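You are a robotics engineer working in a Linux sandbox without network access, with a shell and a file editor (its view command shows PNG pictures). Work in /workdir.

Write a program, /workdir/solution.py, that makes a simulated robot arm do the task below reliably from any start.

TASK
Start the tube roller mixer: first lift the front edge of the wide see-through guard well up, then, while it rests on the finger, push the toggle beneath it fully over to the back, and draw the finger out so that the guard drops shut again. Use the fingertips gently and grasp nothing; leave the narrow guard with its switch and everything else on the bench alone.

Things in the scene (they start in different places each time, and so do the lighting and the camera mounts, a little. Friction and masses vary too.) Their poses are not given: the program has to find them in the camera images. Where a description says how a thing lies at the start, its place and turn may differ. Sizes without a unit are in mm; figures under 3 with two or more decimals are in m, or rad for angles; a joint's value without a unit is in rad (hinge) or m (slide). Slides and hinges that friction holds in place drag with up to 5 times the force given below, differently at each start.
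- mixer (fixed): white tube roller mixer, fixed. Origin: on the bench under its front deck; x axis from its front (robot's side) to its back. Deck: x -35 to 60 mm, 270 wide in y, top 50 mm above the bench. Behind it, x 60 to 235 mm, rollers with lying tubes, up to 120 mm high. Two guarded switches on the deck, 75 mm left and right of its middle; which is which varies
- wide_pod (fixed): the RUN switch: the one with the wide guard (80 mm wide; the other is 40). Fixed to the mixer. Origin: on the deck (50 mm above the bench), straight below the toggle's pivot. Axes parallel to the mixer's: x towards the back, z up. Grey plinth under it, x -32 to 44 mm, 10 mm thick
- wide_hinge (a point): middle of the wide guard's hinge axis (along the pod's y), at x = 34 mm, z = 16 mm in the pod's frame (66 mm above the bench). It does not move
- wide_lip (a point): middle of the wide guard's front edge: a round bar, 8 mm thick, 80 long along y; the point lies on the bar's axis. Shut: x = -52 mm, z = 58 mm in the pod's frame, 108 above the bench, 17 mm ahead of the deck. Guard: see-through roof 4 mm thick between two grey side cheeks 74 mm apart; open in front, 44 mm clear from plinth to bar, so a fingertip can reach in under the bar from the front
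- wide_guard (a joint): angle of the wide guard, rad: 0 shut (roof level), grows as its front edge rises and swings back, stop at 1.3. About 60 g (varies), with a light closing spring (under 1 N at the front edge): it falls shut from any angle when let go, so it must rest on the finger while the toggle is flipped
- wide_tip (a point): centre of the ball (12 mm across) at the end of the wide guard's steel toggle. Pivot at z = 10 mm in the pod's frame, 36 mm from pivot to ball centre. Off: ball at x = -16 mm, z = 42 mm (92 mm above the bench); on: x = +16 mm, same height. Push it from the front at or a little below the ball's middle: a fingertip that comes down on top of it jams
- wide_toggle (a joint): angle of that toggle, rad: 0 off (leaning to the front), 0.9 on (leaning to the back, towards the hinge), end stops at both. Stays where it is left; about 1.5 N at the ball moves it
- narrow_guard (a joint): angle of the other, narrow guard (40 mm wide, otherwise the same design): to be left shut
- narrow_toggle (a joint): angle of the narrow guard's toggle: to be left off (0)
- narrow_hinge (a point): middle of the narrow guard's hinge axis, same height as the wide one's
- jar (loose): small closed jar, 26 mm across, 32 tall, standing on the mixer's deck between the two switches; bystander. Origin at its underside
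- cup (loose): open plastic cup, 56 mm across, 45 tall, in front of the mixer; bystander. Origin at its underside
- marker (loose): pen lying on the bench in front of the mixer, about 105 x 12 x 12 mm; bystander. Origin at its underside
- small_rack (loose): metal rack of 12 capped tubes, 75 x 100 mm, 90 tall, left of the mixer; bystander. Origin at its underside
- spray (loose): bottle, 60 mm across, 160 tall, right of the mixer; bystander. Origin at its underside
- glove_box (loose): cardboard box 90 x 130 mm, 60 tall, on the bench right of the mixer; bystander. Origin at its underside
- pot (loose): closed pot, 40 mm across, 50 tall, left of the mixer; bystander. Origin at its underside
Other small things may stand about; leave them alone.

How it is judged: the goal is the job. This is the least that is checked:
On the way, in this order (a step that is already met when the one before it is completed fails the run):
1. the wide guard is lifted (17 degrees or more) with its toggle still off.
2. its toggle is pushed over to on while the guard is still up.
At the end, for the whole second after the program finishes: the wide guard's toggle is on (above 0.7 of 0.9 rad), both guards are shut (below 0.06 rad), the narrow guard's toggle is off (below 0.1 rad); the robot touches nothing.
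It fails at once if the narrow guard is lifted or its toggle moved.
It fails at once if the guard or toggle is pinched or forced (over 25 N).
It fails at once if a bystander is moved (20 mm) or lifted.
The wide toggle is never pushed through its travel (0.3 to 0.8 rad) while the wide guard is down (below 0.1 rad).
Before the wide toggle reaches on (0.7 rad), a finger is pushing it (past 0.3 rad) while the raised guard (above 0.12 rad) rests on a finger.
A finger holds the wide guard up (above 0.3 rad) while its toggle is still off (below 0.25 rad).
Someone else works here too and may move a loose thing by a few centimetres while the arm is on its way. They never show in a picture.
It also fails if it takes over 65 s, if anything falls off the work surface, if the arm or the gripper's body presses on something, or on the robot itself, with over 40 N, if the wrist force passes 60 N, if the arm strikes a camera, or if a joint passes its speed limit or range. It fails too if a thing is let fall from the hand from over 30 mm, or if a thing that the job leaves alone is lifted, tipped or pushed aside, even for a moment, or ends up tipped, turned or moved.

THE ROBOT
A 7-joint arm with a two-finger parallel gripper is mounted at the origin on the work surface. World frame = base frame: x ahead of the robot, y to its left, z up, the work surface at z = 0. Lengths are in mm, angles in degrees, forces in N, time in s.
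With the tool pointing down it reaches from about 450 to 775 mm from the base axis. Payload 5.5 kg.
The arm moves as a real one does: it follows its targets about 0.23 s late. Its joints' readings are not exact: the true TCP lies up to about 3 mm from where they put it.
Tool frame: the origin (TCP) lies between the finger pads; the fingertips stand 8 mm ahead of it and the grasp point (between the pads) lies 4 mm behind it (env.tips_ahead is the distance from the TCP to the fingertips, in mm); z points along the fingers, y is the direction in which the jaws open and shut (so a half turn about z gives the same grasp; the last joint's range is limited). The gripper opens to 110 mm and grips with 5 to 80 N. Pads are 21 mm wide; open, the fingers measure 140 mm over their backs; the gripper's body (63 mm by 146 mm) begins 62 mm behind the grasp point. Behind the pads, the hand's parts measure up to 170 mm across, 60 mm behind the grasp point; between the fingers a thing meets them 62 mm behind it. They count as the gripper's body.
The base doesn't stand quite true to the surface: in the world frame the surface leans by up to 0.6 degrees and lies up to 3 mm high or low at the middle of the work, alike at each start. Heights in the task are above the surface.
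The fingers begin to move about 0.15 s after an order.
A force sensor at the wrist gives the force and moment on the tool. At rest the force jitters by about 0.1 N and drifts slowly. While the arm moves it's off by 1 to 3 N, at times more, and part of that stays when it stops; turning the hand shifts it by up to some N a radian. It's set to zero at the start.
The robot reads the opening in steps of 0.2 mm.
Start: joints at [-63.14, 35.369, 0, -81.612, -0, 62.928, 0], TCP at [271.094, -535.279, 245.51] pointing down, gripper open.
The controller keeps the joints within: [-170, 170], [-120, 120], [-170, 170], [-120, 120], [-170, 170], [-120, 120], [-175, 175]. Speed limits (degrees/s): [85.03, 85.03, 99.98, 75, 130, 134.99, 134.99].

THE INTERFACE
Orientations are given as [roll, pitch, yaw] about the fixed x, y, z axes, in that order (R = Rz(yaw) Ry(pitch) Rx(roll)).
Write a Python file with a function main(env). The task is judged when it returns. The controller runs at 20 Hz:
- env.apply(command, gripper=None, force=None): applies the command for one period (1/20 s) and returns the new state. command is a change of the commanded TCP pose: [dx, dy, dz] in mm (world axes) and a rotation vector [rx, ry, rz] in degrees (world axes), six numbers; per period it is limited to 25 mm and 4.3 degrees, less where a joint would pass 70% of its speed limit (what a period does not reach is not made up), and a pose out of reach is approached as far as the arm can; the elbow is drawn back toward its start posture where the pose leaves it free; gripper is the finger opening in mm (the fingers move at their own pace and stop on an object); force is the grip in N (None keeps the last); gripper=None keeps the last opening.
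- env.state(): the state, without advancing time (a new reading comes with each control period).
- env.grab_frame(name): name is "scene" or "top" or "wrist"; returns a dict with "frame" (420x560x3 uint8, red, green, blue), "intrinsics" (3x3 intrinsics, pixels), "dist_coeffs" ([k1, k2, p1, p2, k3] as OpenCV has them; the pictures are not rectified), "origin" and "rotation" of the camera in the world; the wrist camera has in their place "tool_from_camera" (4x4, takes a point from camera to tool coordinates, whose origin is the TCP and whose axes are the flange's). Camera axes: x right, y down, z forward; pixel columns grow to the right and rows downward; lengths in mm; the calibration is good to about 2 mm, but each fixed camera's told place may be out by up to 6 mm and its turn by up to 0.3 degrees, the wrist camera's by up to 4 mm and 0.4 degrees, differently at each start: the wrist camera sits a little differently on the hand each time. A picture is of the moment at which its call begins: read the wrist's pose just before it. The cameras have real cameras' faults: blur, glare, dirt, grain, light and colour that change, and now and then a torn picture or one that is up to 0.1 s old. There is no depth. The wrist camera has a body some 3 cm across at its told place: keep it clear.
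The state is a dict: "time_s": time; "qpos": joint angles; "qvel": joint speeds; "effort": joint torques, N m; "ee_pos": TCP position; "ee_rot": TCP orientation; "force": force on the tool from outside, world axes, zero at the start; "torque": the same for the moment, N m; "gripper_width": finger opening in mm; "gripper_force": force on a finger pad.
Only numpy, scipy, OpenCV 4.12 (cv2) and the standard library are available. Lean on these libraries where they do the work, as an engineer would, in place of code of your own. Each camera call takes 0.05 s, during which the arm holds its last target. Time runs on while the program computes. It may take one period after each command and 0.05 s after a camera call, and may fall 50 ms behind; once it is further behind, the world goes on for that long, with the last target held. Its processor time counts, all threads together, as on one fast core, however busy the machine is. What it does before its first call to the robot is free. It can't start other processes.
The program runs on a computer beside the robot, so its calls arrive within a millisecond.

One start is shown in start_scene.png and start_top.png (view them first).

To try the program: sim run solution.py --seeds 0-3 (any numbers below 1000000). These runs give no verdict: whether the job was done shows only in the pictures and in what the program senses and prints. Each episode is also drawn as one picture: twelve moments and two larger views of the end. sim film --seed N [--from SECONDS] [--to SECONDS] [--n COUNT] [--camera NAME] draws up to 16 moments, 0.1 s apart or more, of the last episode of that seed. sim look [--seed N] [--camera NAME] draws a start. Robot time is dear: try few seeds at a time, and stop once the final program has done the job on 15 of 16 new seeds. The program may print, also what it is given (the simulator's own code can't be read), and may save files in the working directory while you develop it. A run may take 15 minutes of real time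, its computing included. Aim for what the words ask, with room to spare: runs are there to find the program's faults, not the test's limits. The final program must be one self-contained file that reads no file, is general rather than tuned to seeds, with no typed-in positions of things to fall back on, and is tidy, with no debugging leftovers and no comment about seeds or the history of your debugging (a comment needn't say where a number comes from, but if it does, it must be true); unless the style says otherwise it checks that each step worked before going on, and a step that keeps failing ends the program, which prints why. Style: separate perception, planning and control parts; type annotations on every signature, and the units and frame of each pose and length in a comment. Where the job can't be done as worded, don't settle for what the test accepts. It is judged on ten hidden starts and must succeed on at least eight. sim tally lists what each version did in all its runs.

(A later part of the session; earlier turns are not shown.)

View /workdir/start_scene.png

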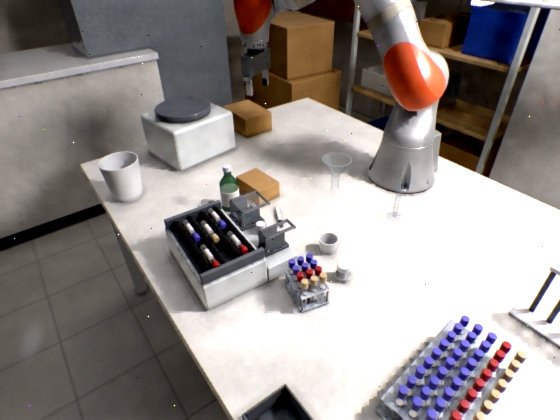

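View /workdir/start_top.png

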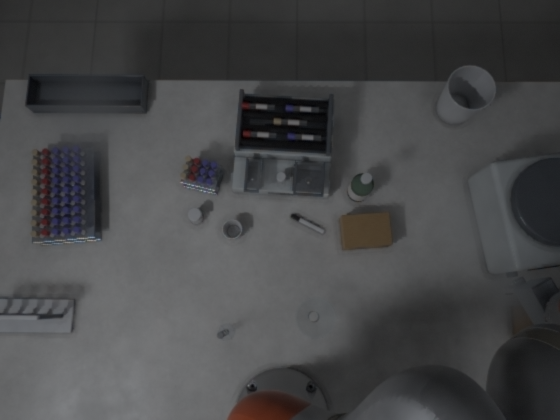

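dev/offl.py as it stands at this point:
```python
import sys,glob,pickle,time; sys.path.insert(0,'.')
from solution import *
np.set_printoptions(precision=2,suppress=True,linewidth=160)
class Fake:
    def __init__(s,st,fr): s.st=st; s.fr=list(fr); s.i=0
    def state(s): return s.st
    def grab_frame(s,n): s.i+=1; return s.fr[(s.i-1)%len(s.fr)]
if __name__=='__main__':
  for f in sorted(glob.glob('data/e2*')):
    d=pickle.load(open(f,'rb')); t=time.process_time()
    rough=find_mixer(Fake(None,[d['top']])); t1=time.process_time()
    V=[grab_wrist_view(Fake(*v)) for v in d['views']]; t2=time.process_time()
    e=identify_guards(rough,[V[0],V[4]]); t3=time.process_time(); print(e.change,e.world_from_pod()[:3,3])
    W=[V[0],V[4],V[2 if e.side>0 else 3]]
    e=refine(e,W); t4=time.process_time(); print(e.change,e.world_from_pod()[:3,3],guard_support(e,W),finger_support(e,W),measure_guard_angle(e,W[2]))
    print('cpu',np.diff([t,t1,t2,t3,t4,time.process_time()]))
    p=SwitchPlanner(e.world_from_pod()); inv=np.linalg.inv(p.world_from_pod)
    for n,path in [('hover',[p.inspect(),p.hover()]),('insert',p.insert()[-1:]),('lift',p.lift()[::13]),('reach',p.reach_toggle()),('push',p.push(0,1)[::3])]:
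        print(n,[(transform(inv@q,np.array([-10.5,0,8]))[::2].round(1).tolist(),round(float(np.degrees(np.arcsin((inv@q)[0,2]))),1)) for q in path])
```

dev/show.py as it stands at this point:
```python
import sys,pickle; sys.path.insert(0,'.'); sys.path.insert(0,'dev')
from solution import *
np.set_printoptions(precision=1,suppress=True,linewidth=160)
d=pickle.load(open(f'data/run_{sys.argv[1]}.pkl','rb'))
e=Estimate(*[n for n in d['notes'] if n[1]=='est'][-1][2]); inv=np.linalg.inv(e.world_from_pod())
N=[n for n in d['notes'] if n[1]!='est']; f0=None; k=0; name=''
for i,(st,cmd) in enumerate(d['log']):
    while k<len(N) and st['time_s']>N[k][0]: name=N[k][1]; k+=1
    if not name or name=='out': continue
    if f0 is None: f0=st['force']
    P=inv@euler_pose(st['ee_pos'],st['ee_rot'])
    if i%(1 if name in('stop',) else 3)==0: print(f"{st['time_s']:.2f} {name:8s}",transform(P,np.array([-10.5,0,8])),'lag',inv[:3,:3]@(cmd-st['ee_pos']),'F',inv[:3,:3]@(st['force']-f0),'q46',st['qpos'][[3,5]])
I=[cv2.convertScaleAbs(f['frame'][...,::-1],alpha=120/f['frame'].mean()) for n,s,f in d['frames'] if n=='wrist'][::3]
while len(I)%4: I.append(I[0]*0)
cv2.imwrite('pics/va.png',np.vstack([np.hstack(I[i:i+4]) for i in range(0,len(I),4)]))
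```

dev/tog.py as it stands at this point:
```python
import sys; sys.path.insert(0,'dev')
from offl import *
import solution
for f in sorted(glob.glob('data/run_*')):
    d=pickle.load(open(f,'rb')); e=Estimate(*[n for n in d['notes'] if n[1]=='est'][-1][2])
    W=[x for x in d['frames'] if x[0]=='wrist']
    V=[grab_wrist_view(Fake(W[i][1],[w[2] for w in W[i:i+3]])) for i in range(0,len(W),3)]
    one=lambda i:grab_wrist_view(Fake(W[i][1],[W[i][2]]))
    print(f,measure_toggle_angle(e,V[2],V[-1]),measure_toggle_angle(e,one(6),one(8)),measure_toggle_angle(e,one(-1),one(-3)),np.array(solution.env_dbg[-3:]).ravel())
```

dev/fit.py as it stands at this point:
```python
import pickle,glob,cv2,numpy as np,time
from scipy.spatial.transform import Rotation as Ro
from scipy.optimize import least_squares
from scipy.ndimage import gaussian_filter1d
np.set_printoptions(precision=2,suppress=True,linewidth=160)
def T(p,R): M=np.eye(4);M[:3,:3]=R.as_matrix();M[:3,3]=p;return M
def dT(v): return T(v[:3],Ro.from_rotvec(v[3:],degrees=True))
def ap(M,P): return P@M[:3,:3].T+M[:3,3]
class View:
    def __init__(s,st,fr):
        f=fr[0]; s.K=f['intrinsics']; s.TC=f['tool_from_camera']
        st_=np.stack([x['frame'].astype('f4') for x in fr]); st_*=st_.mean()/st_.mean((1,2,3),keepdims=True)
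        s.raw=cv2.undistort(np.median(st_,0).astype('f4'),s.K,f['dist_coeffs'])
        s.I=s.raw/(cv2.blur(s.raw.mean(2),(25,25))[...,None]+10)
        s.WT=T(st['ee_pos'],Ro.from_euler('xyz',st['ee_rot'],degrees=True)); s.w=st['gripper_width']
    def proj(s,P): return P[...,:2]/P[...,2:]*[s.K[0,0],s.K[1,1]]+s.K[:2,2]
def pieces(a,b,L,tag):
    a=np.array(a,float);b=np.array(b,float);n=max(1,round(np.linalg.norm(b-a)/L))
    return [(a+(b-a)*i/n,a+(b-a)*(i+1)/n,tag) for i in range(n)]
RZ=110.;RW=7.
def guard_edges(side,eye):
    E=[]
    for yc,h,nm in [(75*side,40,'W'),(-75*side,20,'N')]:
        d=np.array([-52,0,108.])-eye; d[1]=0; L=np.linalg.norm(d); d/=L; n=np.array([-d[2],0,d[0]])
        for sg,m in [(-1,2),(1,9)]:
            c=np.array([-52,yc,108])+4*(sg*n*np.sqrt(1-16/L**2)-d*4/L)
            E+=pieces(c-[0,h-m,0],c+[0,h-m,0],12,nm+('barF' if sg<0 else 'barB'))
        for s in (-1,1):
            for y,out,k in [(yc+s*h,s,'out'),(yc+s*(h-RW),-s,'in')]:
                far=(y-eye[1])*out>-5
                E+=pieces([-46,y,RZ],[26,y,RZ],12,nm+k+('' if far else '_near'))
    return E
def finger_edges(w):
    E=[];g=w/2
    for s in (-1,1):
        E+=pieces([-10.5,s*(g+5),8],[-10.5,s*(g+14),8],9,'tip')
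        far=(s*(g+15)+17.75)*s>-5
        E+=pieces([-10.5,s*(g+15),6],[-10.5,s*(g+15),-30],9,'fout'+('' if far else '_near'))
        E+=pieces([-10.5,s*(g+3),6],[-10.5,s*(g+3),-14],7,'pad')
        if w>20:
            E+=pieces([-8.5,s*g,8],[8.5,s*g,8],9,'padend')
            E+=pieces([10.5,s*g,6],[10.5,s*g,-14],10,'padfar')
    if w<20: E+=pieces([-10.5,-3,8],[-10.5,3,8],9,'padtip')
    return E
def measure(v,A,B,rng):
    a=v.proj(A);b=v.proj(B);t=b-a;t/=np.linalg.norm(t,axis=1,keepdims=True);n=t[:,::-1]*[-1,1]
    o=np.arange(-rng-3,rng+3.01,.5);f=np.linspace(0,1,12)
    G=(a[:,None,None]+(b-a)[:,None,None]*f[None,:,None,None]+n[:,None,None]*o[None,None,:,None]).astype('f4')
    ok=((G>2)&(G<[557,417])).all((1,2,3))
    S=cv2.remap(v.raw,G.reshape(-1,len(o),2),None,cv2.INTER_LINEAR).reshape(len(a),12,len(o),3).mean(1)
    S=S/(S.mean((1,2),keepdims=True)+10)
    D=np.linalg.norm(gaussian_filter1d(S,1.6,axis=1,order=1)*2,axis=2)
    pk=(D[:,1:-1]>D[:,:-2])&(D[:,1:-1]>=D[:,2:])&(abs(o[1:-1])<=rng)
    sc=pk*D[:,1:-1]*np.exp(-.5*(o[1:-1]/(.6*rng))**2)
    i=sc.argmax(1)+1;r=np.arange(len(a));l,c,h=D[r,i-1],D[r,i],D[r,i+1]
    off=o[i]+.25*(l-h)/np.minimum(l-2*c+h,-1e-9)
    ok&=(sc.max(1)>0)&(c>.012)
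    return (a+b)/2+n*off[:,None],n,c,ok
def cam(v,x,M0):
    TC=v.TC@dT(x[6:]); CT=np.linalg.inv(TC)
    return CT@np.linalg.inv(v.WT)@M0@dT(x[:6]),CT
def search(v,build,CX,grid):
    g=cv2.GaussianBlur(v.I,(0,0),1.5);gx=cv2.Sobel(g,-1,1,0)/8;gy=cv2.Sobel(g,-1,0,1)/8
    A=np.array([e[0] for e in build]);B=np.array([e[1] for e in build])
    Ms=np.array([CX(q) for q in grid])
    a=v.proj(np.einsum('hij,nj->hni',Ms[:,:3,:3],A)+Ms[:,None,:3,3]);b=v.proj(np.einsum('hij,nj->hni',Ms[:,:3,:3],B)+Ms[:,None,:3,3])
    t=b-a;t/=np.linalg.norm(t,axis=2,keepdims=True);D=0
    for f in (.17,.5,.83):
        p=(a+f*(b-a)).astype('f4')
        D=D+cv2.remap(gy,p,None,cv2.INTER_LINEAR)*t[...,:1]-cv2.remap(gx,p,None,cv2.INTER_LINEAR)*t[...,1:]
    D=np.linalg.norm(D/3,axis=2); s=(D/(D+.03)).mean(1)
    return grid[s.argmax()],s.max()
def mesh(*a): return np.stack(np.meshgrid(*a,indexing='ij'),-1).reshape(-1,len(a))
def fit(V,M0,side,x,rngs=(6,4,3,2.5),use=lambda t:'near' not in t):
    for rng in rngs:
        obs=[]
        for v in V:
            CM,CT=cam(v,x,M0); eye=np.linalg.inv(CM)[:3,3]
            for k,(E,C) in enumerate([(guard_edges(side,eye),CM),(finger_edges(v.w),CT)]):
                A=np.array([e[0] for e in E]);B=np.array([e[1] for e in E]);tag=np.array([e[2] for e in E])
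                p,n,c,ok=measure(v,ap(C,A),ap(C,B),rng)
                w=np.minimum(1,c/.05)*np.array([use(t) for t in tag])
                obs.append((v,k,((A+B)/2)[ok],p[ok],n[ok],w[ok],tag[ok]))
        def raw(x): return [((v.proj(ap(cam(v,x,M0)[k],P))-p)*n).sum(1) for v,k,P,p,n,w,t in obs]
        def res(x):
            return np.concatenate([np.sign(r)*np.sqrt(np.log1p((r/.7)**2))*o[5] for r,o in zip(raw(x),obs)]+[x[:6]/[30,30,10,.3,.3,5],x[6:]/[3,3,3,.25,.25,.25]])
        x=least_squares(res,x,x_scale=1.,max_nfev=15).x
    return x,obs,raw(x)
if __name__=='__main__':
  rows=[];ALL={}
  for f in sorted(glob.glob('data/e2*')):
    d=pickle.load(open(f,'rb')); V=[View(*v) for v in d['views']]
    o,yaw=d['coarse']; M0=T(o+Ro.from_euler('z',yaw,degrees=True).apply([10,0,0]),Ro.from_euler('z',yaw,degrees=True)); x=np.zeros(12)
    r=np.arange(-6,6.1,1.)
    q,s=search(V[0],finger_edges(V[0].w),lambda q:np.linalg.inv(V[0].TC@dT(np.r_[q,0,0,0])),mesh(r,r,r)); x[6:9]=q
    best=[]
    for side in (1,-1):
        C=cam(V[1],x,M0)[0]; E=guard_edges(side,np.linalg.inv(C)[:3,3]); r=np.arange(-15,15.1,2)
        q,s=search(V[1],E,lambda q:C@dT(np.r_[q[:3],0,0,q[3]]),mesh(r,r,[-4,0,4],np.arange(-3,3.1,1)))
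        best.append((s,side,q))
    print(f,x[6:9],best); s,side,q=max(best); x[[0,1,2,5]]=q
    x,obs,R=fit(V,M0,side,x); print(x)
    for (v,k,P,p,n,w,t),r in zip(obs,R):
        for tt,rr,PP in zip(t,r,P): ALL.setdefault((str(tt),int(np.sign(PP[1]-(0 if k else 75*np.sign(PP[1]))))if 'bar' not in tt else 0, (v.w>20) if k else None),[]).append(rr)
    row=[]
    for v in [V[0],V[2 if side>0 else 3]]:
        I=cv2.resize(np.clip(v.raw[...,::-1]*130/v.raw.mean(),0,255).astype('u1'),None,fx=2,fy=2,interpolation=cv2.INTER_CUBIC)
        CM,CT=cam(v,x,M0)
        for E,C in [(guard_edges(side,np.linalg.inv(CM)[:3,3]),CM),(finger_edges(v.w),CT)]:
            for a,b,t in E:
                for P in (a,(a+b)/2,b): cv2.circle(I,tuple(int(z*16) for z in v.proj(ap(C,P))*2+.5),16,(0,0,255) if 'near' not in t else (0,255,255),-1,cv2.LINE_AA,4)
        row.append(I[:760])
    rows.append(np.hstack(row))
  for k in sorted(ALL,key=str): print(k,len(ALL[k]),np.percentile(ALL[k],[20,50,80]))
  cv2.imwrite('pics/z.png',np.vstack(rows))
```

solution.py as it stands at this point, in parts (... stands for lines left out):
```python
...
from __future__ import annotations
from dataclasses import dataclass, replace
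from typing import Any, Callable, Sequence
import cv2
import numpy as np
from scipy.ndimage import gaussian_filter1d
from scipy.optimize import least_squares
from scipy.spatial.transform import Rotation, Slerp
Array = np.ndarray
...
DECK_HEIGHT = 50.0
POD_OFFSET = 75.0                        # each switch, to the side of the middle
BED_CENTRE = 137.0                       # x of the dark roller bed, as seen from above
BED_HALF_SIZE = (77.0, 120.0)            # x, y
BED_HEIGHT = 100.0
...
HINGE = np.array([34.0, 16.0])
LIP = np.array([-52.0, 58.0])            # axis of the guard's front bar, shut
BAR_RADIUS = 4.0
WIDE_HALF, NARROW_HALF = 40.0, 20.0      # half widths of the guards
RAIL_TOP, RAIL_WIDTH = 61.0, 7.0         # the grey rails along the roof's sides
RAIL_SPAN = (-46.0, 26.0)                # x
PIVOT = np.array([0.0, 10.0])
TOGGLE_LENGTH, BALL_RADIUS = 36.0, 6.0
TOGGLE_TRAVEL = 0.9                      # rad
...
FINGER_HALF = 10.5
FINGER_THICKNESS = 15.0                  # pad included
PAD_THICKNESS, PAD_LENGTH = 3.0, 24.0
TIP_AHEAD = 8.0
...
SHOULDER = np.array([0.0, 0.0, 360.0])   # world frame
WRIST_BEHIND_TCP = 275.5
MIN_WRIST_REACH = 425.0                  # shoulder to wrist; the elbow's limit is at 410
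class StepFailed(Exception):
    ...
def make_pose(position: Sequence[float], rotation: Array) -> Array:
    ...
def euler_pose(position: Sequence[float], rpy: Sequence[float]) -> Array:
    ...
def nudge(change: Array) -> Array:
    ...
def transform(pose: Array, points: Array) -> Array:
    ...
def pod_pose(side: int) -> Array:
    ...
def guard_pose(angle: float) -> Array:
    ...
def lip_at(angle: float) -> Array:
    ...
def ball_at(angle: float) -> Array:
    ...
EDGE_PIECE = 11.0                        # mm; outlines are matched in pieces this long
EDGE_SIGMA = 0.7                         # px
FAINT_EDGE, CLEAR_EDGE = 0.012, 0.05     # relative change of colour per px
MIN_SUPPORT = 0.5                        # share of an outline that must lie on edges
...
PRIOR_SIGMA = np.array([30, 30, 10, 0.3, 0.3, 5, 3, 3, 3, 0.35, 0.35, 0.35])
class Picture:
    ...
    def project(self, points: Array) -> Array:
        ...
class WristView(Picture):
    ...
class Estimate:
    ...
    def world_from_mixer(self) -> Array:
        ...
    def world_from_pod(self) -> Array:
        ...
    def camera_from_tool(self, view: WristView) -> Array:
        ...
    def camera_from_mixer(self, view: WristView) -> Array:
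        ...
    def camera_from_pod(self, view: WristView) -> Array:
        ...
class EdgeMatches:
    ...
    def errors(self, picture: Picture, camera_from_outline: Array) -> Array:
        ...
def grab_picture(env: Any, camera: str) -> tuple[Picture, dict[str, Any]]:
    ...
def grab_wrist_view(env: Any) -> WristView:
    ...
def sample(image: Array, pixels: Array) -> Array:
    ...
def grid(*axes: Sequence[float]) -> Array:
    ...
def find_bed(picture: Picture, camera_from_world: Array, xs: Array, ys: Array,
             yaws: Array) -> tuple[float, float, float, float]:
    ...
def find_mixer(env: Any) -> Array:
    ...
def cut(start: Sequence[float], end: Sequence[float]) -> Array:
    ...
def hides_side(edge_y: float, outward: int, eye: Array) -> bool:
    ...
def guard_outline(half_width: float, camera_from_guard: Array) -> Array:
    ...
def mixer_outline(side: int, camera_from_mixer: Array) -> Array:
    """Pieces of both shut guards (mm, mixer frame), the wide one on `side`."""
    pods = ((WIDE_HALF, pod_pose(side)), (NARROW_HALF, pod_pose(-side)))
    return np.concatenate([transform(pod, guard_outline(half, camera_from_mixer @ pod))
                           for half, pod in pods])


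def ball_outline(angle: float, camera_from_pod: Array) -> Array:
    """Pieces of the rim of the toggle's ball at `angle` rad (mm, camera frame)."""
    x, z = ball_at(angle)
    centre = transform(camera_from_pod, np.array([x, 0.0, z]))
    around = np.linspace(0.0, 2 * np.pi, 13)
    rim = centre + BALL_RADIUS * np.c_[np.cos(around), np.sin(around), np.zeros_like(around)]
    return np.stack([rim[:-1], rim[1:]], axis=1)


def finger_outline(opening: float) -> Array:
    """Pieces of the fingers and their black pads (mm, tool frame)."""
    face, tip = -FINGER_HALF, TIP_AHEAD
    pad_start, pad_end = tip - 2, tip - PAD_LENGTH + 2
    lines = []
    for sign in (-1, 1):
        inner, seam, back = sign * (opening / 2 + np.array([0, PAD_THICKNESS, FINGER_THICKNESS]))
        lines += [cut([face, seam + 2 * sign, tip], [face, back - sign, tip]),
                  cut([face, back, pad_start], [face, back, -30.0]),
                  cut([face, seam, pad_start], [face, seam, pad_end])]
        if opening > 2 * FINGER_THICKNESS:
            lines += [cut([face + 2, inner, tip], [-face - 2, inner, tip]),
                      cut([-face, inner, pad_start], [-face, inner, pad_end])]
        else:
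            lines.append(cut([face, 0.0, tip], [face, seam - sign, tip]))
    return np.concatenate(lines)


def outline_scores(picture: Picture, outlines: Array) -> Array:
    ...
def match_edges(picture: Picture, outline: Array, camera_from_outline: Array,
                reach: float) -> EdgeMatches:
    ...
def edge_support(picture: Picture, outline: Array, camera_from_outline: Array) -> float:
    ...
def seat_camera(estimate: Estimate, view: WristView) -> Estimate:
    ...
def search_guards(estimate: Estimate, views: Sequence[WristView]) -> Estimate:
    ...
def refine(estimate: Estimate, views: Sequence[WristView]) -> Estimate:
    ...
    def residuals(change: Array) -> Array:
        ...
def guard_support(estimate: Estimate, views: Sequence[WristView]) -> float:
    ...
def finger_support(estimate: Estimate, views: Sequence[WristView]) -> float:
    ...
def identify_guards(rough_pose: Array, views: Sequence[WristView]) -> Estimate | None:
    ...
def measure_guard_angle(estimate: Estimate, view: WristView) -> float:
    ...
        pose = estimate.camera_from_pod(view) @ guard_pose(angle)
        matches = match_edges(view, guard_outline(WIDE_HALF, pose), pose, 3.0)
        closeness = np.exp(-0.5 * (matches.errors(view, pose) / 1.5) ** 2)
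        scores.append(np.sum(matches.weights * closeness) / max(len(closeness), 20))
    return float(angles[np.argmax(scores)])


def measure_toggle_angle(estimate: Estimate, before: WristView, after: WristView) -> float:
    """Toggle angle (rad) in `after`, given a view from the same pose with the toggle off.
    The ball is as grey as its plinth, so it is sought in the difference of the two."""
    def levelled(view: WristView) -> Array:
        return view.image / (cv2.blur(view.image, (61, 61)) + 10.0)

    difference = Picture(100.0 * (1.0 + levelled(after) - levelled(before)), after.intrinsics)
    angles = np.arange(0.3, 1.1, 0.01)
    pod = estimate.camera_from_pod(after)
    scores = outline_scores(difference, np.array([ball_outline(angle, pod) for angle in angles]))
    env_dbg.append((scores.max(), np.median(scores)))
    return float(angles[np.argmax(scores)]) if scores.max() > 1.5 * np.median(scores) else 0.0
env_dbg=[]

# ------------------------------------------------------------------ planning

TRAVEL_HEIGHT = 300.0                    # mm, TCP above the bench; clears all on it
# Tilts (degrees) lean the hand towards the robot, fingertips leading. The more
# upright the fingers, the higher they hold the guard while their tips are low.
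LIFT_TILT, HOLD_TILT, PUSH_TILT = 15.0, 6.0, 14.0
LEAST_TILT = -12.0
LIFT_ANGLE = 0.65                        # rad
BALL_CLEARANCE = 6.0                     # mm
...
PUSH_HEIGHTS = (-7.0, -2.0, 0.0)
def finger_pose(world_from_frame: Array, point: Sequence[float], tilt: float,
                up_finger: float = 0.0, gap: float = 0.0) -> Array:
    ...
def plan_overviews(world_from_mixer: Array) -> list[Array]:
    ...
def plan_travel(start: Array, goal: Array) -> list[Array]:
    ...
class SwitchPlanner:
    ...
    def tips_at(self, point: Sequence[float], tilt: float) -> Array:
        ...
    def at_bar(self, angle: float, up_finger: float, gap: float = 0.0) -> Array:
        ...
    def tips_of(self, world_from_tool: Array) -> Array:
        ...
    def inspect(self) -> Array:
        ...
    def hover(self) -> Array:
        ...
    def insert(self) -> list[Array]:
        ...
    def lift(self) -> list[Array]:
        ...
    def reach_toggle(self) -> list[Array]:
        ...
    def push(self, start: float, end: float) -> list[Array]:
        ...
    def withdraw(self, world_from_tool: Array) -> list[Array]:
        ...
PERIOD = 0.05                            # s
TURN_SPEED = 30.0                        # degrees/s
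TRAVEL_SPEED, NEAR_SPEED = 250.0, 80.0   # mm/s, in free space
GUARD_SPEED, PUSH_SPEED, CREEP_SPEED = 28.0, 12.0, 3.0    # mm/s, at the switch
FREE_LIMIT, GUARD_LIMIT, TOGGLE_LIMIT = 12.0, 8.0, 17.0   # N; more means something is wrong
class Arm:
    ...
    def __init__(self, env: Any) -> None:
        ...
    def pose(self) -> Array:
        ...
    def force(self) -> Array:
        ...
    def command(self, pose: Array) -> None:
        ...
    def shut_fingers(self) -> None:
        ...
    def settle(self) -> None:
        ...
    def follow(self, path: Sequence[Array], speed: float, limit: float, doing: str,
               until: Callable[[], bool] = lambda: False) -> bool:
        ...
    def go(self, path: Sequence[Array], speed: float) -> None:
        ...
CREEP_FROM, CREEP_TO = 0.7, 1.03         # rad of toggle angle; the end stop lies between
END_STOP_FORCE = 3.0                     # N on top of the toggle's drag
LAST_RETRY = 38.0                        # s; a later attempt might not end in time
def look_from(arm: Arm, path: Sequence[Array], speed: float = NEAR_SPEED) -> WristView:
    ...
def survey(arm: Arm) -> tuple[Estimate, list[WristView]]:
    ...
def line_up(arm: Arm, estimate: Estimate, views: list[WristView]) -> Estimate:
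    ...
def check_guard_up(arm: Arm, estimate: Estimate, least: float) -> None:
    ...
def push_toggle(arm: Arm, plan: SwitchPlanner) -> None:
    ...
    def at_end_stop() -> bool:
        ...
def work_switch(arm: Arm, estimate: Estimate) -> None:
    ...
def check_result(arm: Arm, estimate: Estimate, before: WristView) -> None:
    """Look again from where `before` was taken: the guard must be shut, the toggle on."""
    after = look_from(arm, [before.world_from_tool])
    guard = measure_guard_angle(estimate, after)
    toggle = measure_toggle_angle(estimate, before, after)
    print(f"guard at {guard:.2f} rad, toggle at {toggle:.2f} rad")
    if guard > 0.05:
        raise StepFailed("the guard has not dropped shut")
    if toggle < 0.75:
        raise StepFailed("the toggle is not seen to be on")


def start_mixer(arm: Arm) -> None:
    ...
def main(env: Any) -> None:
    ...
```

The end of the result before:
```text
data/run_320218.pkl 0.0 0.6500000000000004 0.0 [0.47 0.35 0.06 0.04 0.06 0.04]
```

```bash
cd /workdir; sed -i 's/    env_dbg.append((scores.max(), np.median(scores)))/    env_dbg.append((scores, difference.image, after.project(np.array([ball_outline(a, pod) for a in (0,.9)]))))/; s/if scores.max() > 1.5 \* np.median(scores) else/if scores.max() > 0.2 else/' solution.py
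cat > dev/tog.py <<'E'
import sys; sys.path.insert(0,'dev')
from offl import *
import solution
ims=[]
for f in sorted(glob.glob('data/run_*')):
    d=pickle.load(open(f,'rb')); e=Estimate(*[n for n in d['notes'] if n[1]=='est'][-1][2])
    W=[x for x in d['frames'] if x[0]=='wrist']
    V=[grab_wrist_view(Fake(W[i][1],[w[2] for w in W[i:i+3]])) for i in range(0,len(W),3)]
    one=lambda i:grab_wrist_view(Fake(W[i][1],[W[i][2]]))
    print(f,measure_toggle_angle(e,V[2],V[-1])); sc,I,P=solution.env_dbg[-1]; print(sc[::5]); measure_toggle_angle(e,one(6),one(8)); print('null',solution.env_dbg[-1][0].max())
    c=P.mean((0,1,2)).astype(int)-[40,60]; col=[]
    for J in (V[2].image*110/V[2].image.mean(),V[-1].image*110/V[2].image.mean(),(I-100)*4+128):
        J=cv2.resize(np.clip(J[c[1]:c[1]+120,c[0]:c[0]+80,::-1],0,255).astype('u1'),None,fx=3,fy=3,interpolation=cv2.INTER_CUBIC)
        for p in P[:,:,0].reshape(-1,2): cv2.circle(J,tuple(((p-c)*3+1.5).astype(int).tolist()),1,(0,0,255),-1)
        col.append(J)
    ims.append(np.vstack(col))
cv2.imwrite('pics/z.png',np.hstack(ims))
E
cat solution.py dev/rec.py > dev/t.py; sim run dev/t.py --seeds 11-12 | tee dev/out; python3 dev/tog.py
```

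View /workdir/pics/z.png

```text
seed 11: ran (30.1 s, 0.65 s of it while the program computed)
  peaks (forces smoothed over 0.04 s; joint_speed as a share of its limit): {'wrist_N': 8.4, 'joint_speed': 0.24}
  printed:
    outline support with the wide guard on the left 1.00, on the right 0.59
    outline support at the bar: guards 0.94, fingers 0.87
    [ 1.89 -1.65  0.48 -0.15 -0.27 -0.13 -1.57 -3.53 -2.27 -0.28 -0.04 -0.17] [499.35  -7.54  50.28]
    guard on the fingers at 0.66 rad
    guard on the fingers at 0.41 rad
    end stop felt +0.9 mm from where expected
    guard at 0.00 rad, toggle at 0.83 rad
    done: the mixer is switched on and its guard is shut
    key 290372
seed 12: ran (32.74 s, 0.64 s of it while the program computed)
  peaks (forces smoothed over 0.04 s; joint_speed as a share of its limit): {'wrist_N': 11.04, 'joint_speed': 0.42}
  printed:
    outline support with the wide guard on the left 0.63, on the right 0.97
    outline support at the bar: guards 0.96, fingers 0.87
    [-3.03 -7.72  1.38  0.12 -0.14  0.33 -2.29  1.66  2.12  0.46  0.69 -0.41] [605.48  74.1   51.22]
    guard on the fingers at 0.65 rad
    guard on the fingers at 0.38 rad
    end stop felt +0.8 mm from where expected
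    guard at -0.01 rad, toggle at 0.83 rad
    done: the mixer is switched on and its guard is shut
    key 303068
seed 11 drawn, picture: /workdir/pics/film_28_11.png
seed 12 drawn, picture: /workdir/pics/film_28_12.png
2 run
data/run_290372.pkl 0.8300000000000005
[0.36 0.3  0.34 0.27 0.27 0.38 0.44 0.47 0.45 0.44 0.47 0.47 0.5  0.44 0.45 0.31]
null 0.09158104
data/run_303068.pkl 0.8300000000000005
[0.37 0.38 0.41 0.36 0.4  0.41 0.4  0.5  0.44 0.33 0.47 0.48 0.39 0.47 0.49 0.43]
null 0.07347838
data/run_320218.pkl 0.7600000000000005
[0.27 0.22 0.24 0.28 0.24 0.34 0.39 0.45 0.39 0.46 0.4  0.39 0.41 0.46 0.36 0.27]
null 0.057127897
```

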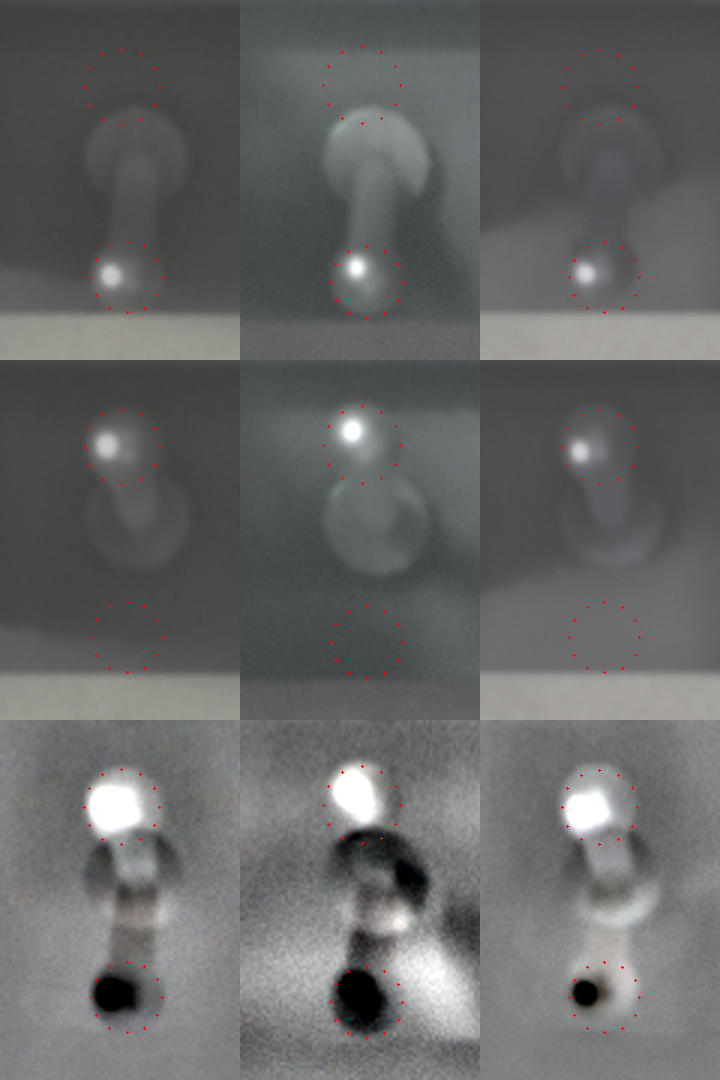

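```bash
cd /workdir; python3 - <<'E'
s=open('solution.py').read()
def rep(a,b):
    global s
    assert s.count(a)==1,a
    s=s.replace(a,b)
a=s.index("def ball_outline"); b=s.index("def finger_outline"); s=s[:a]+s[b:]
a=s.index("def measure_toggle_angle"); b=s.index("# ------------------------------------------------------------------ planning")
s=s[:a]+'''def toggle_change(estimate: Estimate, before: WristView, after: WristView) -> float:
    """How much two views from one pose differ at the ball's off place and at its on place
    (the lesser of the two), as a multiple of how much they differ on the plinth beside them.
    The ball is nearly as grey as the plinth, so it shows best in such a difference."""
    disc = grid(*[np.arange(-BALL_RADIUS, BALL_RADIUS + 0.1, 0.4)] * 2, [0.0])
    disc = disc[np.linalg.norm(disc, axis=1) <= BALL_RADIUS]

    def change(angle: float, y: float) -> float:
        x, z = ball_at(angle)
        patches = []
        for view in (before, after):
            pixels = view.project(transform(estimate.camera_from_pod(view), disc + [x, y, z]))
            patch = sample(cv2.GaussianBlur(view.image.mean(axis=2), (0, 0), 1.0), pixels)
            patches.append(patch / (patch.mean() + 10.0))
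        return float(np.std(patches[1] - patches[0]))

    ends = (0.0, TOGGLE_TRAVEL)
    beside = np.median([change(angle, y) for angle in ends for y in (-22.0, -15.0, 15.0, 22.0)])
    return min(change(angle, 0.0) for angle in ends) / (float(beside) + 1e-3)


'''+s[b:]
rep('''    toggle = measure_toggle_angle(estimate, before, after)
    print(f"guard at {guard:.2f} rad, toggle at {toggle:.2f} rad")''','''    change = toggle_change(estimate, before, after)
    print(f"guard at {guard:.2f} rad; the ball's move shows {change:.1f} times above background")''')
rep("if toggle < 0.75:","if change < 1.5:")
open('solution.py','w').write(s)
E
cat > dev/tog.py <<'E'
import sys,os; sys.path.insert(0,'dev')
from offl import *
ims=[]
for f in sorted(glob.glob('data/run_*'),key=os.path.getmtime)[-int(sys.argv[1]):]:
    d=pickle.load(open(f,'rb')); e=Estimate(*[n for n in d['notes'] if n[1]=='est'][-1][2])
    W=[x for x in d['frames'] if x[0]=='wrist']
    V=[grab_wrist_view(Fake(W[i][1],[w[2] for w in W[i:i+3]])) for i in range(0,len(W),3)]
    one=lambda i:grab_wrist_view(Fake(W[i][1],[W[i][2]]))
    print(f,toggle_change(e,V[2],V[-1]),'null',toggle_change(e,one(6),one(8)))
    col=[]
    for v in (V[2],V[-1]):
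        C=e.camera_from_pod(v); an=np.linspace(0,6.28,13)
        P=np.concatenate([v.project(transform(C,np.array([ball_at(a)[0],0,ball_at(a)[1]]))+6*np.c_[np.cos(an),np.sin(an),0*an]) for a in (0,.9)])
        c=P.mean(0).astype(int)-[40,60]; J=v.image[c[1]:c[1]+120,c[0]:c[0]+80,::-1]
        J=cv2.resize(np.clip((J/np.median(J)-.5)*220,0,255).astype('u1'),None,fx=3,fy=3,interpolation=cv2.INTER_CUBIC)
        for p in P: cv2.circle(J,tuple(((p-c)*3+1.5).astype(int).tolist()),1,(0,0,255),-1)
        col.append(J)
    ims.append(np.vstack(col))
cv2.imwrite('pics/z.png',np.hstack(ims))
E
python3 dev/tog.py 3; python3 dev/show.py 303068 | cut -c1-110 | awk 'NR>22 && NR<115'; python3 dev/show.py 290372 | cut -c1-130 | awk 'NR>8 && NR<40'
```

View /workdir/pics/film_28_11.png

```text
data/run_320218.pkl 20.171648809575064 null 0.9566927319444278
data/run_290372.pkl 25.94257686942851 null 0.7484756079106386
data/run_303068.pkl 8.977132057909982 null 0.8338692946755155
15.43 lifting the  [-34.2   0.   46.7] lag [ 3.8 -0.   4.9] F [-0.1  0.3 -1.2] q46 [-106.1   21.3]
15.57 lifting the  [-31.7   0.   50. ] lag [ 3.9 -0.   4.7] F [-0.3  0.1 -0.9] q46 [-105.7   21.9]
15.72 lifting the  [-29.   -0.   53.2] lag [4.1 0.  4.6] F [-0.5 -0.2 -0.5] q46 [-105.2   22.5]
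15.88 lifting the  [-26.3   0.   56.3] lag [ 4.3 -0.   4.4] F [-0.7 -0.4 -1. ] q46 [-104.7   23.1]
16.02 lifting the  [-23.4   0.   59.3] lag [ 4.4 -0.   4.2] F [-0.1 -0.2 -0.6] q46 [-104.2   23.7]
16.18 lifting the  [-20.4  -0.   62.1] lag [4.6 0.  4.1] F [-0.5 -0.3 -0.5] q46 [-103.6   24.3]
16.32 lifting the  [-17.3   0.   64.8] lag [ 4.8 -0.   3.9] F [ 0.1 -0.2 -0.2] q46 [-103.1   24.9]
16.48 lifting the  [-14.1  -0.   67.4] lag [4.9 0.  3.7] F [-0.2  0.1 -1. ] q46 [-102.5   25.4]
16.62 lifting the  [-10.7  -0.   69.9] lag [5.1 0.  3.5] F [-0.3  0.4 -0.6] q46 [-101.9   26. ]
16.77 lifting the  [-7.7 -0.  72. ] lag [2.  0.  1.4] F [-0.2 -0.3 -0.3] q46 [-101.3   26.5]
16.93 lifting the  [-6.3 -0.  73. ] lag [0.7 0.  0.4] F [-0.2 -0.3 -0.2] q46 [-101.    26.7]
17.07 lifting the  [-5.9 -0.  73.3] lag [0.2 0.  0.1] F [-0.3 -0.2 -0.5] q46 [-101.    26.8]
17.23 lifting the  [-5.7  0.  73.4] lag [ 0.1 -0.   0. ] F [-0.4  0.  -0.6] q46 [-100.9   26.8]
17.38 lifting the  [-5.7  0.  73.4] lag [ 0.1 -0.   0. ] F [-0.4  0.2 -0.5] q46 [-100.9   26.9]
17.68 reaching for [-6.1  0.  73.1] lag [-2.8 -0.  -2.4] F [-0.8 -0.2  0.1] q46 [-100.9   27. ]
17.82 reaching for [-8.1 -0.  71.3] lag [-4.2  0.  -3.4] F [-0.6 -0.9 -0.3] q46 [-100.5   27.9]
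17.98 reaching for [-11.   -0.   68.8] lag [-4.6  0.  -3.8] F [-0.3 -0.4  0.9] q46 [-100.    29.3]
18.12 reaching for [-14.3  -0.   65.9] lag [-4.7  0.  -3.8] F [-1.  -0.6  0.1] q46 [-99.5  30.7]
18.27 reaching for [-17.6  -0.   63. ] lag [-4.8  0.  -3.9] F [-0.2  0.2  0.2] q46 [-98.9  32.2]
18.43 reaching for [-21.   -0.1  60.1] lag [-4.8  0.1 -3.9] F [-1.2 -0.2  0.2] q46 [-98.3  33.7]
18.57 reaching for [-24.4   0.   57.1] lag [-3.1 -0.  -4.7] F [-0.9 -0.5  1.2] q46 [-97.7  35.1]
18.73 reaching for [-26.6  -0.   53.8] lag [-1.   0.  -5.7] F [-1.1  0.2  1.3] q46 [-97.3  35.9]
18.88 reaching for [-27.4  -0.   49.9] lag [-0.3  0.  -6. ] F [-1.  -0.1  0.7] q46 [-97.2  35.9]
19.02 reaching for [-27.6  -0.   45.8] lag [-0.1  0.  -6.2] F [-1.1 -0.2  0.6] q46 [-97.2  35.6]
19.18 reaching for [-27.7   0.   41.6] lag [ 0.  -0.  -6.2] F [-1.4  0.1  0.7] q46 [-97.2  35.2]
19.32 reaching for [-27.8   0.   37.9] lag [ 0.1 -0.  -2.4] F [-1.2  0.3  0.9] q46 [-97.2  34.8]
19.48 reaching for [-27.8  -0.   36.1] lag [ 0.1  0.  -0.7] F [-1.4 -0.1  0.9] q46 [-97.2  34.6]
19.62 reaching for [-27.8   0.   35.7] lag [ 0.1 -0.  -0.2] F [-1.5 -0.2  1. ] q46 [-97.2  34.5]
19.77 reaching for [-27.8  -0.   35.4] lag [ 0.1  0.  -0. ] F [-1.5 -0.1  1.1] q46 [-97.2  34.5]
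19.93 reaching for [-27.7  -0.   35.5] lag [ 0.1  0.  -0. ] F [-2.  -0.   1.5] q46 [-97.2  34.5]
20.23 pushing the  [-27.6  -0.   35.4] lag [1.7 0.  0. ] F [-2.1 -0.3  1.8] q46 [-97.2  34.5]
20.38 pushing the  [-26.5   0.   35.4] lag [ 2.4 -0.  -0. ] F [-1.7 -0.2  1. ] q46 [-97.   34.6]
20.52 pushing the  [-24.9  -0.   35.4] lag [2.6 0.  0. ] F [-1.3  0.2  1.2] q46 [-96.7  34.8]
20.68 pushing the  [-23.2  -0.   35.4] lag [2.5 0.  0.6] F [-1.3  0.1  0.9] q46 [-96.4  34.9]
20.82 pushing the  [-21.5   0.   35.9] lag [ 2.3 -0.   1.2] F [-1.2 -0.2  0.6] q46 [-96.4  34.6]
20.98 pushing the  [-20.4  -0.   36.6] lag [2.7 0.  1.6] F [-4.1  0.4 -4.6] q46 [-96.8  33.9]
21.12 pushing the  [-18.8  -0.1  37.6] lag [2.8 0.1 1.6] F [-4.3  0.5 -4.9] q46 [-97.2  32.9]
21.27 pushing the  [-17.3  -0.   38.6] lag [2.9 0.  1.6] F [-3.9 -0.1 -5.4] q46 [-97.6  31.9]
21.43 pushing the  [-15.6  -0.1  39.6] lag [2.9 0.1 1.4] F [-4.   0.1 -5.3] q46 [-98.1  30.9]
21.57 pushing the  [-13.9  -0.1  40.5] lag [3.  0.1 1.4] F [-4.4 -0.8 -6.1] q46 [-98.5  29.8]
21.73 pushing the  [-12.2  -0.1  41.3] lag [3.1 0.1 1.3] F [-4.3 -0.9 -6.2] q46 [-99.   28.7]
21.88 pushing the  [-10.5  -0.2  42.1] lag [3.2 0.1 1.2] F [-4.6 -0.4 -6.4] q46 [-99.4  27.6]
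22.02 pushing the  [-8.8 -0.1 42.7] lag [3.3 0.1 1.1] F [-4.7 -0.4 -6.8] q46 [-99.8  26.5]
22.18 pushing the  [-7.  -0.2 43.2] lag [3.4 0.2 0.8] F [-5.3 -0.5 -6.9] q46 [-100.    25.7]
22.32 pushing the  [-5.3 -0.1 43.5] lag [3.5 0.1 0.7] F [-5.9 -0.8 -6.4] q46 [-100.    25.5]
22.48 pushing the  [-3.5 -0.2 43.7] lag [3.4 0.2 0.5] F [-5.7 -1.2 -5.1] q46 [-99.7  25.5]
22.62 pushing the  [-1.6 -0.2 43.8] lag [3.3 0.2 0.3] F [-6.4 -1.5 -3.7] q46 [-99.4  25.6]
22.77 pushing the  [ 0.2 -0.2 43.7] lag [2.9 0.2 0.2] F [-6.7 -1.4 -2.1] q46 [-99.1  25.8]
22.93 pushing the  [ 1.6 -0.1 43.7] lag [1.8 0.1 0.2] F [-6.4 -1.3 -1.5] q46 [-98.9  25.9]
23.07 pushing the  [ 2.5 -0.2 43.6] lag [1.5 0.2 0.2] F [-6.6 -1.4 -1.1] q46 [-98.7  26. ]
23.23 pushing the  [ 3.  -0.2 43.5] lag [1.3 0.2 0.2] F [-6.6 -1.3 -0.9] q46 [-98.6  26. ]
23.38 pushing the  [ 3.6 -0.2 43.5] lag [1.3 0.2 0.2] F [-6.6 -1.4 -0.6] q46 [-98.5  26. ]
23.52 pushing the  [ 4.  -0.2 43.4] lag [1.2 0.2 0.2] F [-6.5 -1.5 -0.6] q46 [-98.4  26.1]
23.68 pushing the  [ 4.4 -0.2 43.3] lag [1.2 0.2 0.2] F [-6.4 -1.7 -0.4] q46 [-98.4  26.1]
23.82 pushing the  [ 4.9 -0.2 43.2] lag [1.2 0.2 0.2] F [-6.3 -1.4 -0.3] q46 [-98.3  26.1]
23.98 pushing the  [ 5.3 -0.1 43.2] lag [1.2 0.1 0.1] F [-6.3 -1.3  0.2] q46 [-98.2  26.2]
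24.12 pushing the  [ 5.8 -0.1 43.1] lag [1.2 0.1 0.1] F [-6.3 -1.3  0.5] q46 [-98.1  26.2]
24.27 pushing the  [ 6.3 -0.2 43. ] lag [1.2 0.2 0.1] F [-6.2 -1.4  0.6] q46 [-98.   26.2]
24.43 pushing the  [ 6.7 -0.2 42.9] lag [1.2 0.2 0.1] F [-6.3 -1.4  0.9] q46 [-98.   26.3]
24.57 pushing the  [ 7.2 -0.1 42.8] lag [1.1 0.1 0. ] F [-6.2 -1.4  1.2] q46 [-97.9  26.3]
24.73 pushing the  [ 7.6 -0.1 42.7] lag [1.1 0.1 0. ] F [-5.6 -1.3  1.2] q46 [-97.8  26.3]
24.88 pushing the  [ 8.  -0.1 42.6] lag [ 1.1  0.1 -0. ] F [-6.2 -1.2  1.6] q46 [-97.7  26.3]
25.02 pushing the  [ 8.4 -0.2 42.4] lag [1.2 0.1 0.1] F [-6.1 -1.3  1.4] q46 [-97.6  26.4]
25.18 pushing the  [ 8.9 -0.2 42.4] lag [1.1 0.2 0.1] F [-6.2 -1.1  1.3] q46 [-97.6  26.4]
25.32 pushing the  [ 9.3 -0.2 42.3] lag [1.2 0.2 0.1] F [-6.2 -1.3  1. ] q46 [-97.5  26.4]
25.48 pushing the  [ 9.7 -0.1 42.2] lag [1.2 0.1 0.2] F [-6.5 -1.3  0.6] q46 [-97.4  26.5]
25.62 pushing the  [10.1 -0.1 42.1] lag [1.3 0.1 0.3] F [-7.1 -1.2  0.4] q46 [-97.3  26.5]
25.77 pushing the  [10.4 -0.2 42.1] lag [1.4 0.1 0.3] F [-10.2  -1.2   1.8] q46 [-97.3  26.6]
25.93 drawing out [10.3 -0.2 41.9] lag [-2.6  0.   0.1] F [-8.7 -0.6  2.3] q46 [-97.2  26.6]
26.07 drawing out [ 8.6 -0.1 42.1] lag [-5.1  0.  -0. ] F [-0.2  0.1 -0.7] q46 [-97.6  26.4]
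26.23 drawing out [ 5.2 -0.1 42.1] lag [-5.8  0.1 -0. ] F [-0.2 -0.1 -0.3] q46 [-98.3  26. ]
26.38 drawing out [ 1.2 -0.1 42.1] lag [-6.   0.1 -0. ] F [-0.6  0.1 -0.6] q46 [-99.   25.6]
26.52 drawing out [-2.8 -0.  42.1] lag [-6.1  0.   0. ] F [ 0.  -0.1 -0.4] q46 [-99.8  25.2]
26.68 drawing out [-7. -0. 42.] lag [-6.1  0.   0. ] F [ 0.1  0.1 -0.1] q46 [-100.5   24.8]
26.82 drawing out [-11.   -0.   42.1] lag [-6.1  0.  -0. ] F [-0.1 -0.2 -0.2] q46 [-101.2   24.4]
26.98 drawing out [-15.2  -0.1  42. ] lag [-6.1  0.1  0. ] F [-0.2 -0.3 -0.4] q46 [-102.   24.]
27.12 drawing out [-19.3  -0.   42. ] lag [-6.1  0.   0. ] F [ 0.   0.1 -0.1] q46 [-102.7   23.6]
27.27 drawing out [-23.5  -0.   42.1] lag [-6.1  0.  -0. ] F [ 0.3 -0.1 -0.6] q46 [-103.4   23.2]
27.43 drawing out [-27.6  -0.   42. ] lag [-6.1  0.   0. ] F [-0.2 -0.   0. ] q46 [-104.1   22.9]
27.57 drawing out [-31.8   0.   42.1] lag [-6.1 -0.   0. ] F [-0.7 -0.2 -0.7] q46 [-104.9   22.5]
27.73 drawing out [-35.9  -0.   42.1] lag [-6.1  0.  -0. ] F [-0.4 -0.  -0.5] q46 [-105.6   22.1]
27.88 drawing out [-40.    0.   42.1] lag [-6.1 -0.  -0. ] F [-0.3 -0.7 -0.5] q46 [-106.3   21.7]
28.02 drawing out [-44.1  -0.   42.1] lag [-6.1  0.   0. ] F [-0.2 -0.1 -0.5] q46 [-107.    21.4]
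28.18 drawing out [-48.3  -0.   42.1] lag [-6.1  0.  -0. ] F [-0.1 -0.2 -0.4] q46 [-107.7   21. ]
28.32 drawing out [-52.4   0.   42.1] lag [-6.1 -0.   0. ] F [ 0.1 -0.6 -0.3] q46 [-108.4   20.6]
28.48 drawing out [-56.5   0.   42.1] lag [-6.1 -0.  -0. ] F [-0.3 -0.3 -0.1] q46 [-109.1   20.3]
11.39 reaching pas [-62.2  -0.   39.1] lag [ 0.3  0.  -6.1] F [-0.3 -0.1 -0.3] q46 [-117.6   30.3]
11.54 reaching pas [-61.9  -0.   35. ] lag [ 0.4  0.  -6.1] F [-0.1 -0.  -0.6] q46 [-117.6   29.7]
11.69 reaching pas [-61.6  -0.1  30.9] lag [ 0.4  0.1 -6.1] F [ 0.4 -0.  -0.7] q46 [-117.6   29.1]
11.84 reaching pas [-61.4  -0.   26.8] lag [ 0.4  0.  -6.1] F [ 0.1 -0.3 -0.1] q46 [-117.6   28.5]
11.99 lifting the  [-61.1  -0.   22.7] lag [ 1.3  0.  -3.7] F [ 0.   0.6 -0.4] q46 [-117.6   27.9]
12.14 lifting the  [-60.1  -0.   20.4] lag [3.2 0.  1.6] F [ 0.   0.2 -0.4] q46 [-117.6   27.4]
12.29 lifting the  [-57.9  -0.   21.5] lag [3.6 0.  3.9] F [-0.1 -0.2 -0.6] q46 [-117.6   27. ]
12.44 lifting the  [-55.5  -0.   24.2] lag [3.2 0.  5. ] F [-1.7  0.1 -0.3] q46 [-117.6   26.9]
12.59 lifting the  [-53.5  -0.1  27.6] lag [3.4 0.1 5.3] F [-3.5 -0.3  1.3] q46 [-117.6   26.9]
12.74 lifting the  [-51.3  -0.1  31.2] lag [3.6 0.1 5.3] F [-3.5 -0.2  0.7] q46 [-117.6   26.9]
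12.89 lifting the  [-48.9  -0.1  34.8] lag [3.7 0.1 5.1] F [-2.1 -0.3  0.7] q46 [-117.6   26.9]
13.04 lifting the  [-46.4  -0.1  38.4] lag [3.8 0.1 5. ] F [-0.5 -0.7 -0.5] q46 [-117.6   26.9]
13.19 lifting the  [-43.7  -0.1  41.9] lag [3.9 0.1 4.8] F [-0.2 -0.4 -0.6] q46 [-117.6   26.7]
13.34 lifting the  [-41.   -0.   45.3] lag [4.  0.  4.7] F [-0.4  0.2 -1. ] q46 [-117.6   26.6]
13.49 lifting the  [-38.2  -0.   48.5] lag [4.2 0.  4.5] F [-0.5 -0.4 -0.6] q46 [-117.6   26.4]
13.64 lifting the  [-35.3  -0.1  51.7] lag [4.5 0.1 4.3] F [-0.6 -0.3 -1. ] q46 [-117.6   26.2]
13.79 lifting the  [-32.2  -0.1  54.7] lag [4.6 0.1 4.1] F [-0.8  0.4 -0.5] q46 [-117.6   25.9]
13.94 lifting the  [-29.   -0.1  57.7] lag [4.8 0.1 4. ] F [-0.2  0.  -0.9] q46 [-117.6   25.5]
14.09 lifting the  [-25.7  -0.   60.5] lag [4.9 0.  3.8] F [-0.8  0.4 -0.5] q46 [-117.6   25. ]
14.24 lifting the  [-22.3  -0.1  63.2] lag [5.  0.1 3.7] F [-0.3  0.2 -0.7] q46 [-117.6   24.6]
14.39 lifting the  [-18.8  -0.   65.8] lag [5.2 0.  3.4] F [-0.5 -0.1 -0.9] q46 [-117.6   24.1]
14.54 lifting the  [-15.2  -0.   68.3] lag [5.3 0.  3.2] F [-0.3 -0.7 -0.8] q46 [-117.6   23.6]
14.69 lifting the  [-11.6  -0.1  70.6] lag [4.2 0.1 2.4] F [-0.8  0.5 -0.4] q46 [-117.6   23. ]
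14.84 lifting the  [-8.9 -0.  72.3] lag [1.5 0.  0.9] F [-0.5  0.7 -0.5] q46 [-117.6   22.5]
14.99 lifting the  [-7.8 -0.1 73. ] lag [0.5 0.1 0.3] F [-0.4 -0.  -0.7] q46 [-117.6   22.4]
15.14 lifting the  [-7.5 -0.  73.2] lag [0.1 0.  0.1] F [-0.5 -0.1 -0.7] q46 [-117.6   22.3]
15.44 reaching for [-7.3 -0.1 73.3] lag [-1.   0.1 -0.9] F [-0.4  0.  -0.6] q46 [-117.6   22.3]
15.59 reaching for [-8.2 -0.  72.5] lag [-3.3  0.  -3. ] F [-0.5  0.1 -0. ] q46 [-117.6   22.5]
15.74 reaching for [-10.5  -0.   70.4] lag [-4.1  0.  -3.8] F [-0.5 -0.4  0.2] q46 [-117.5   23. ]
15.89 reaching for [-13.4  -0.   67.7] lag [-4.4  0.  -4. ] F [-0.8 -0.5  0.4] q46 [-117.4   23.6]
16.04 reaching for [-16.4  -0.1  64.8] lag [-4.5  0.1 -4.1] F [-0.4  0.4  0.1] q46 [-117.2   24.2]
```

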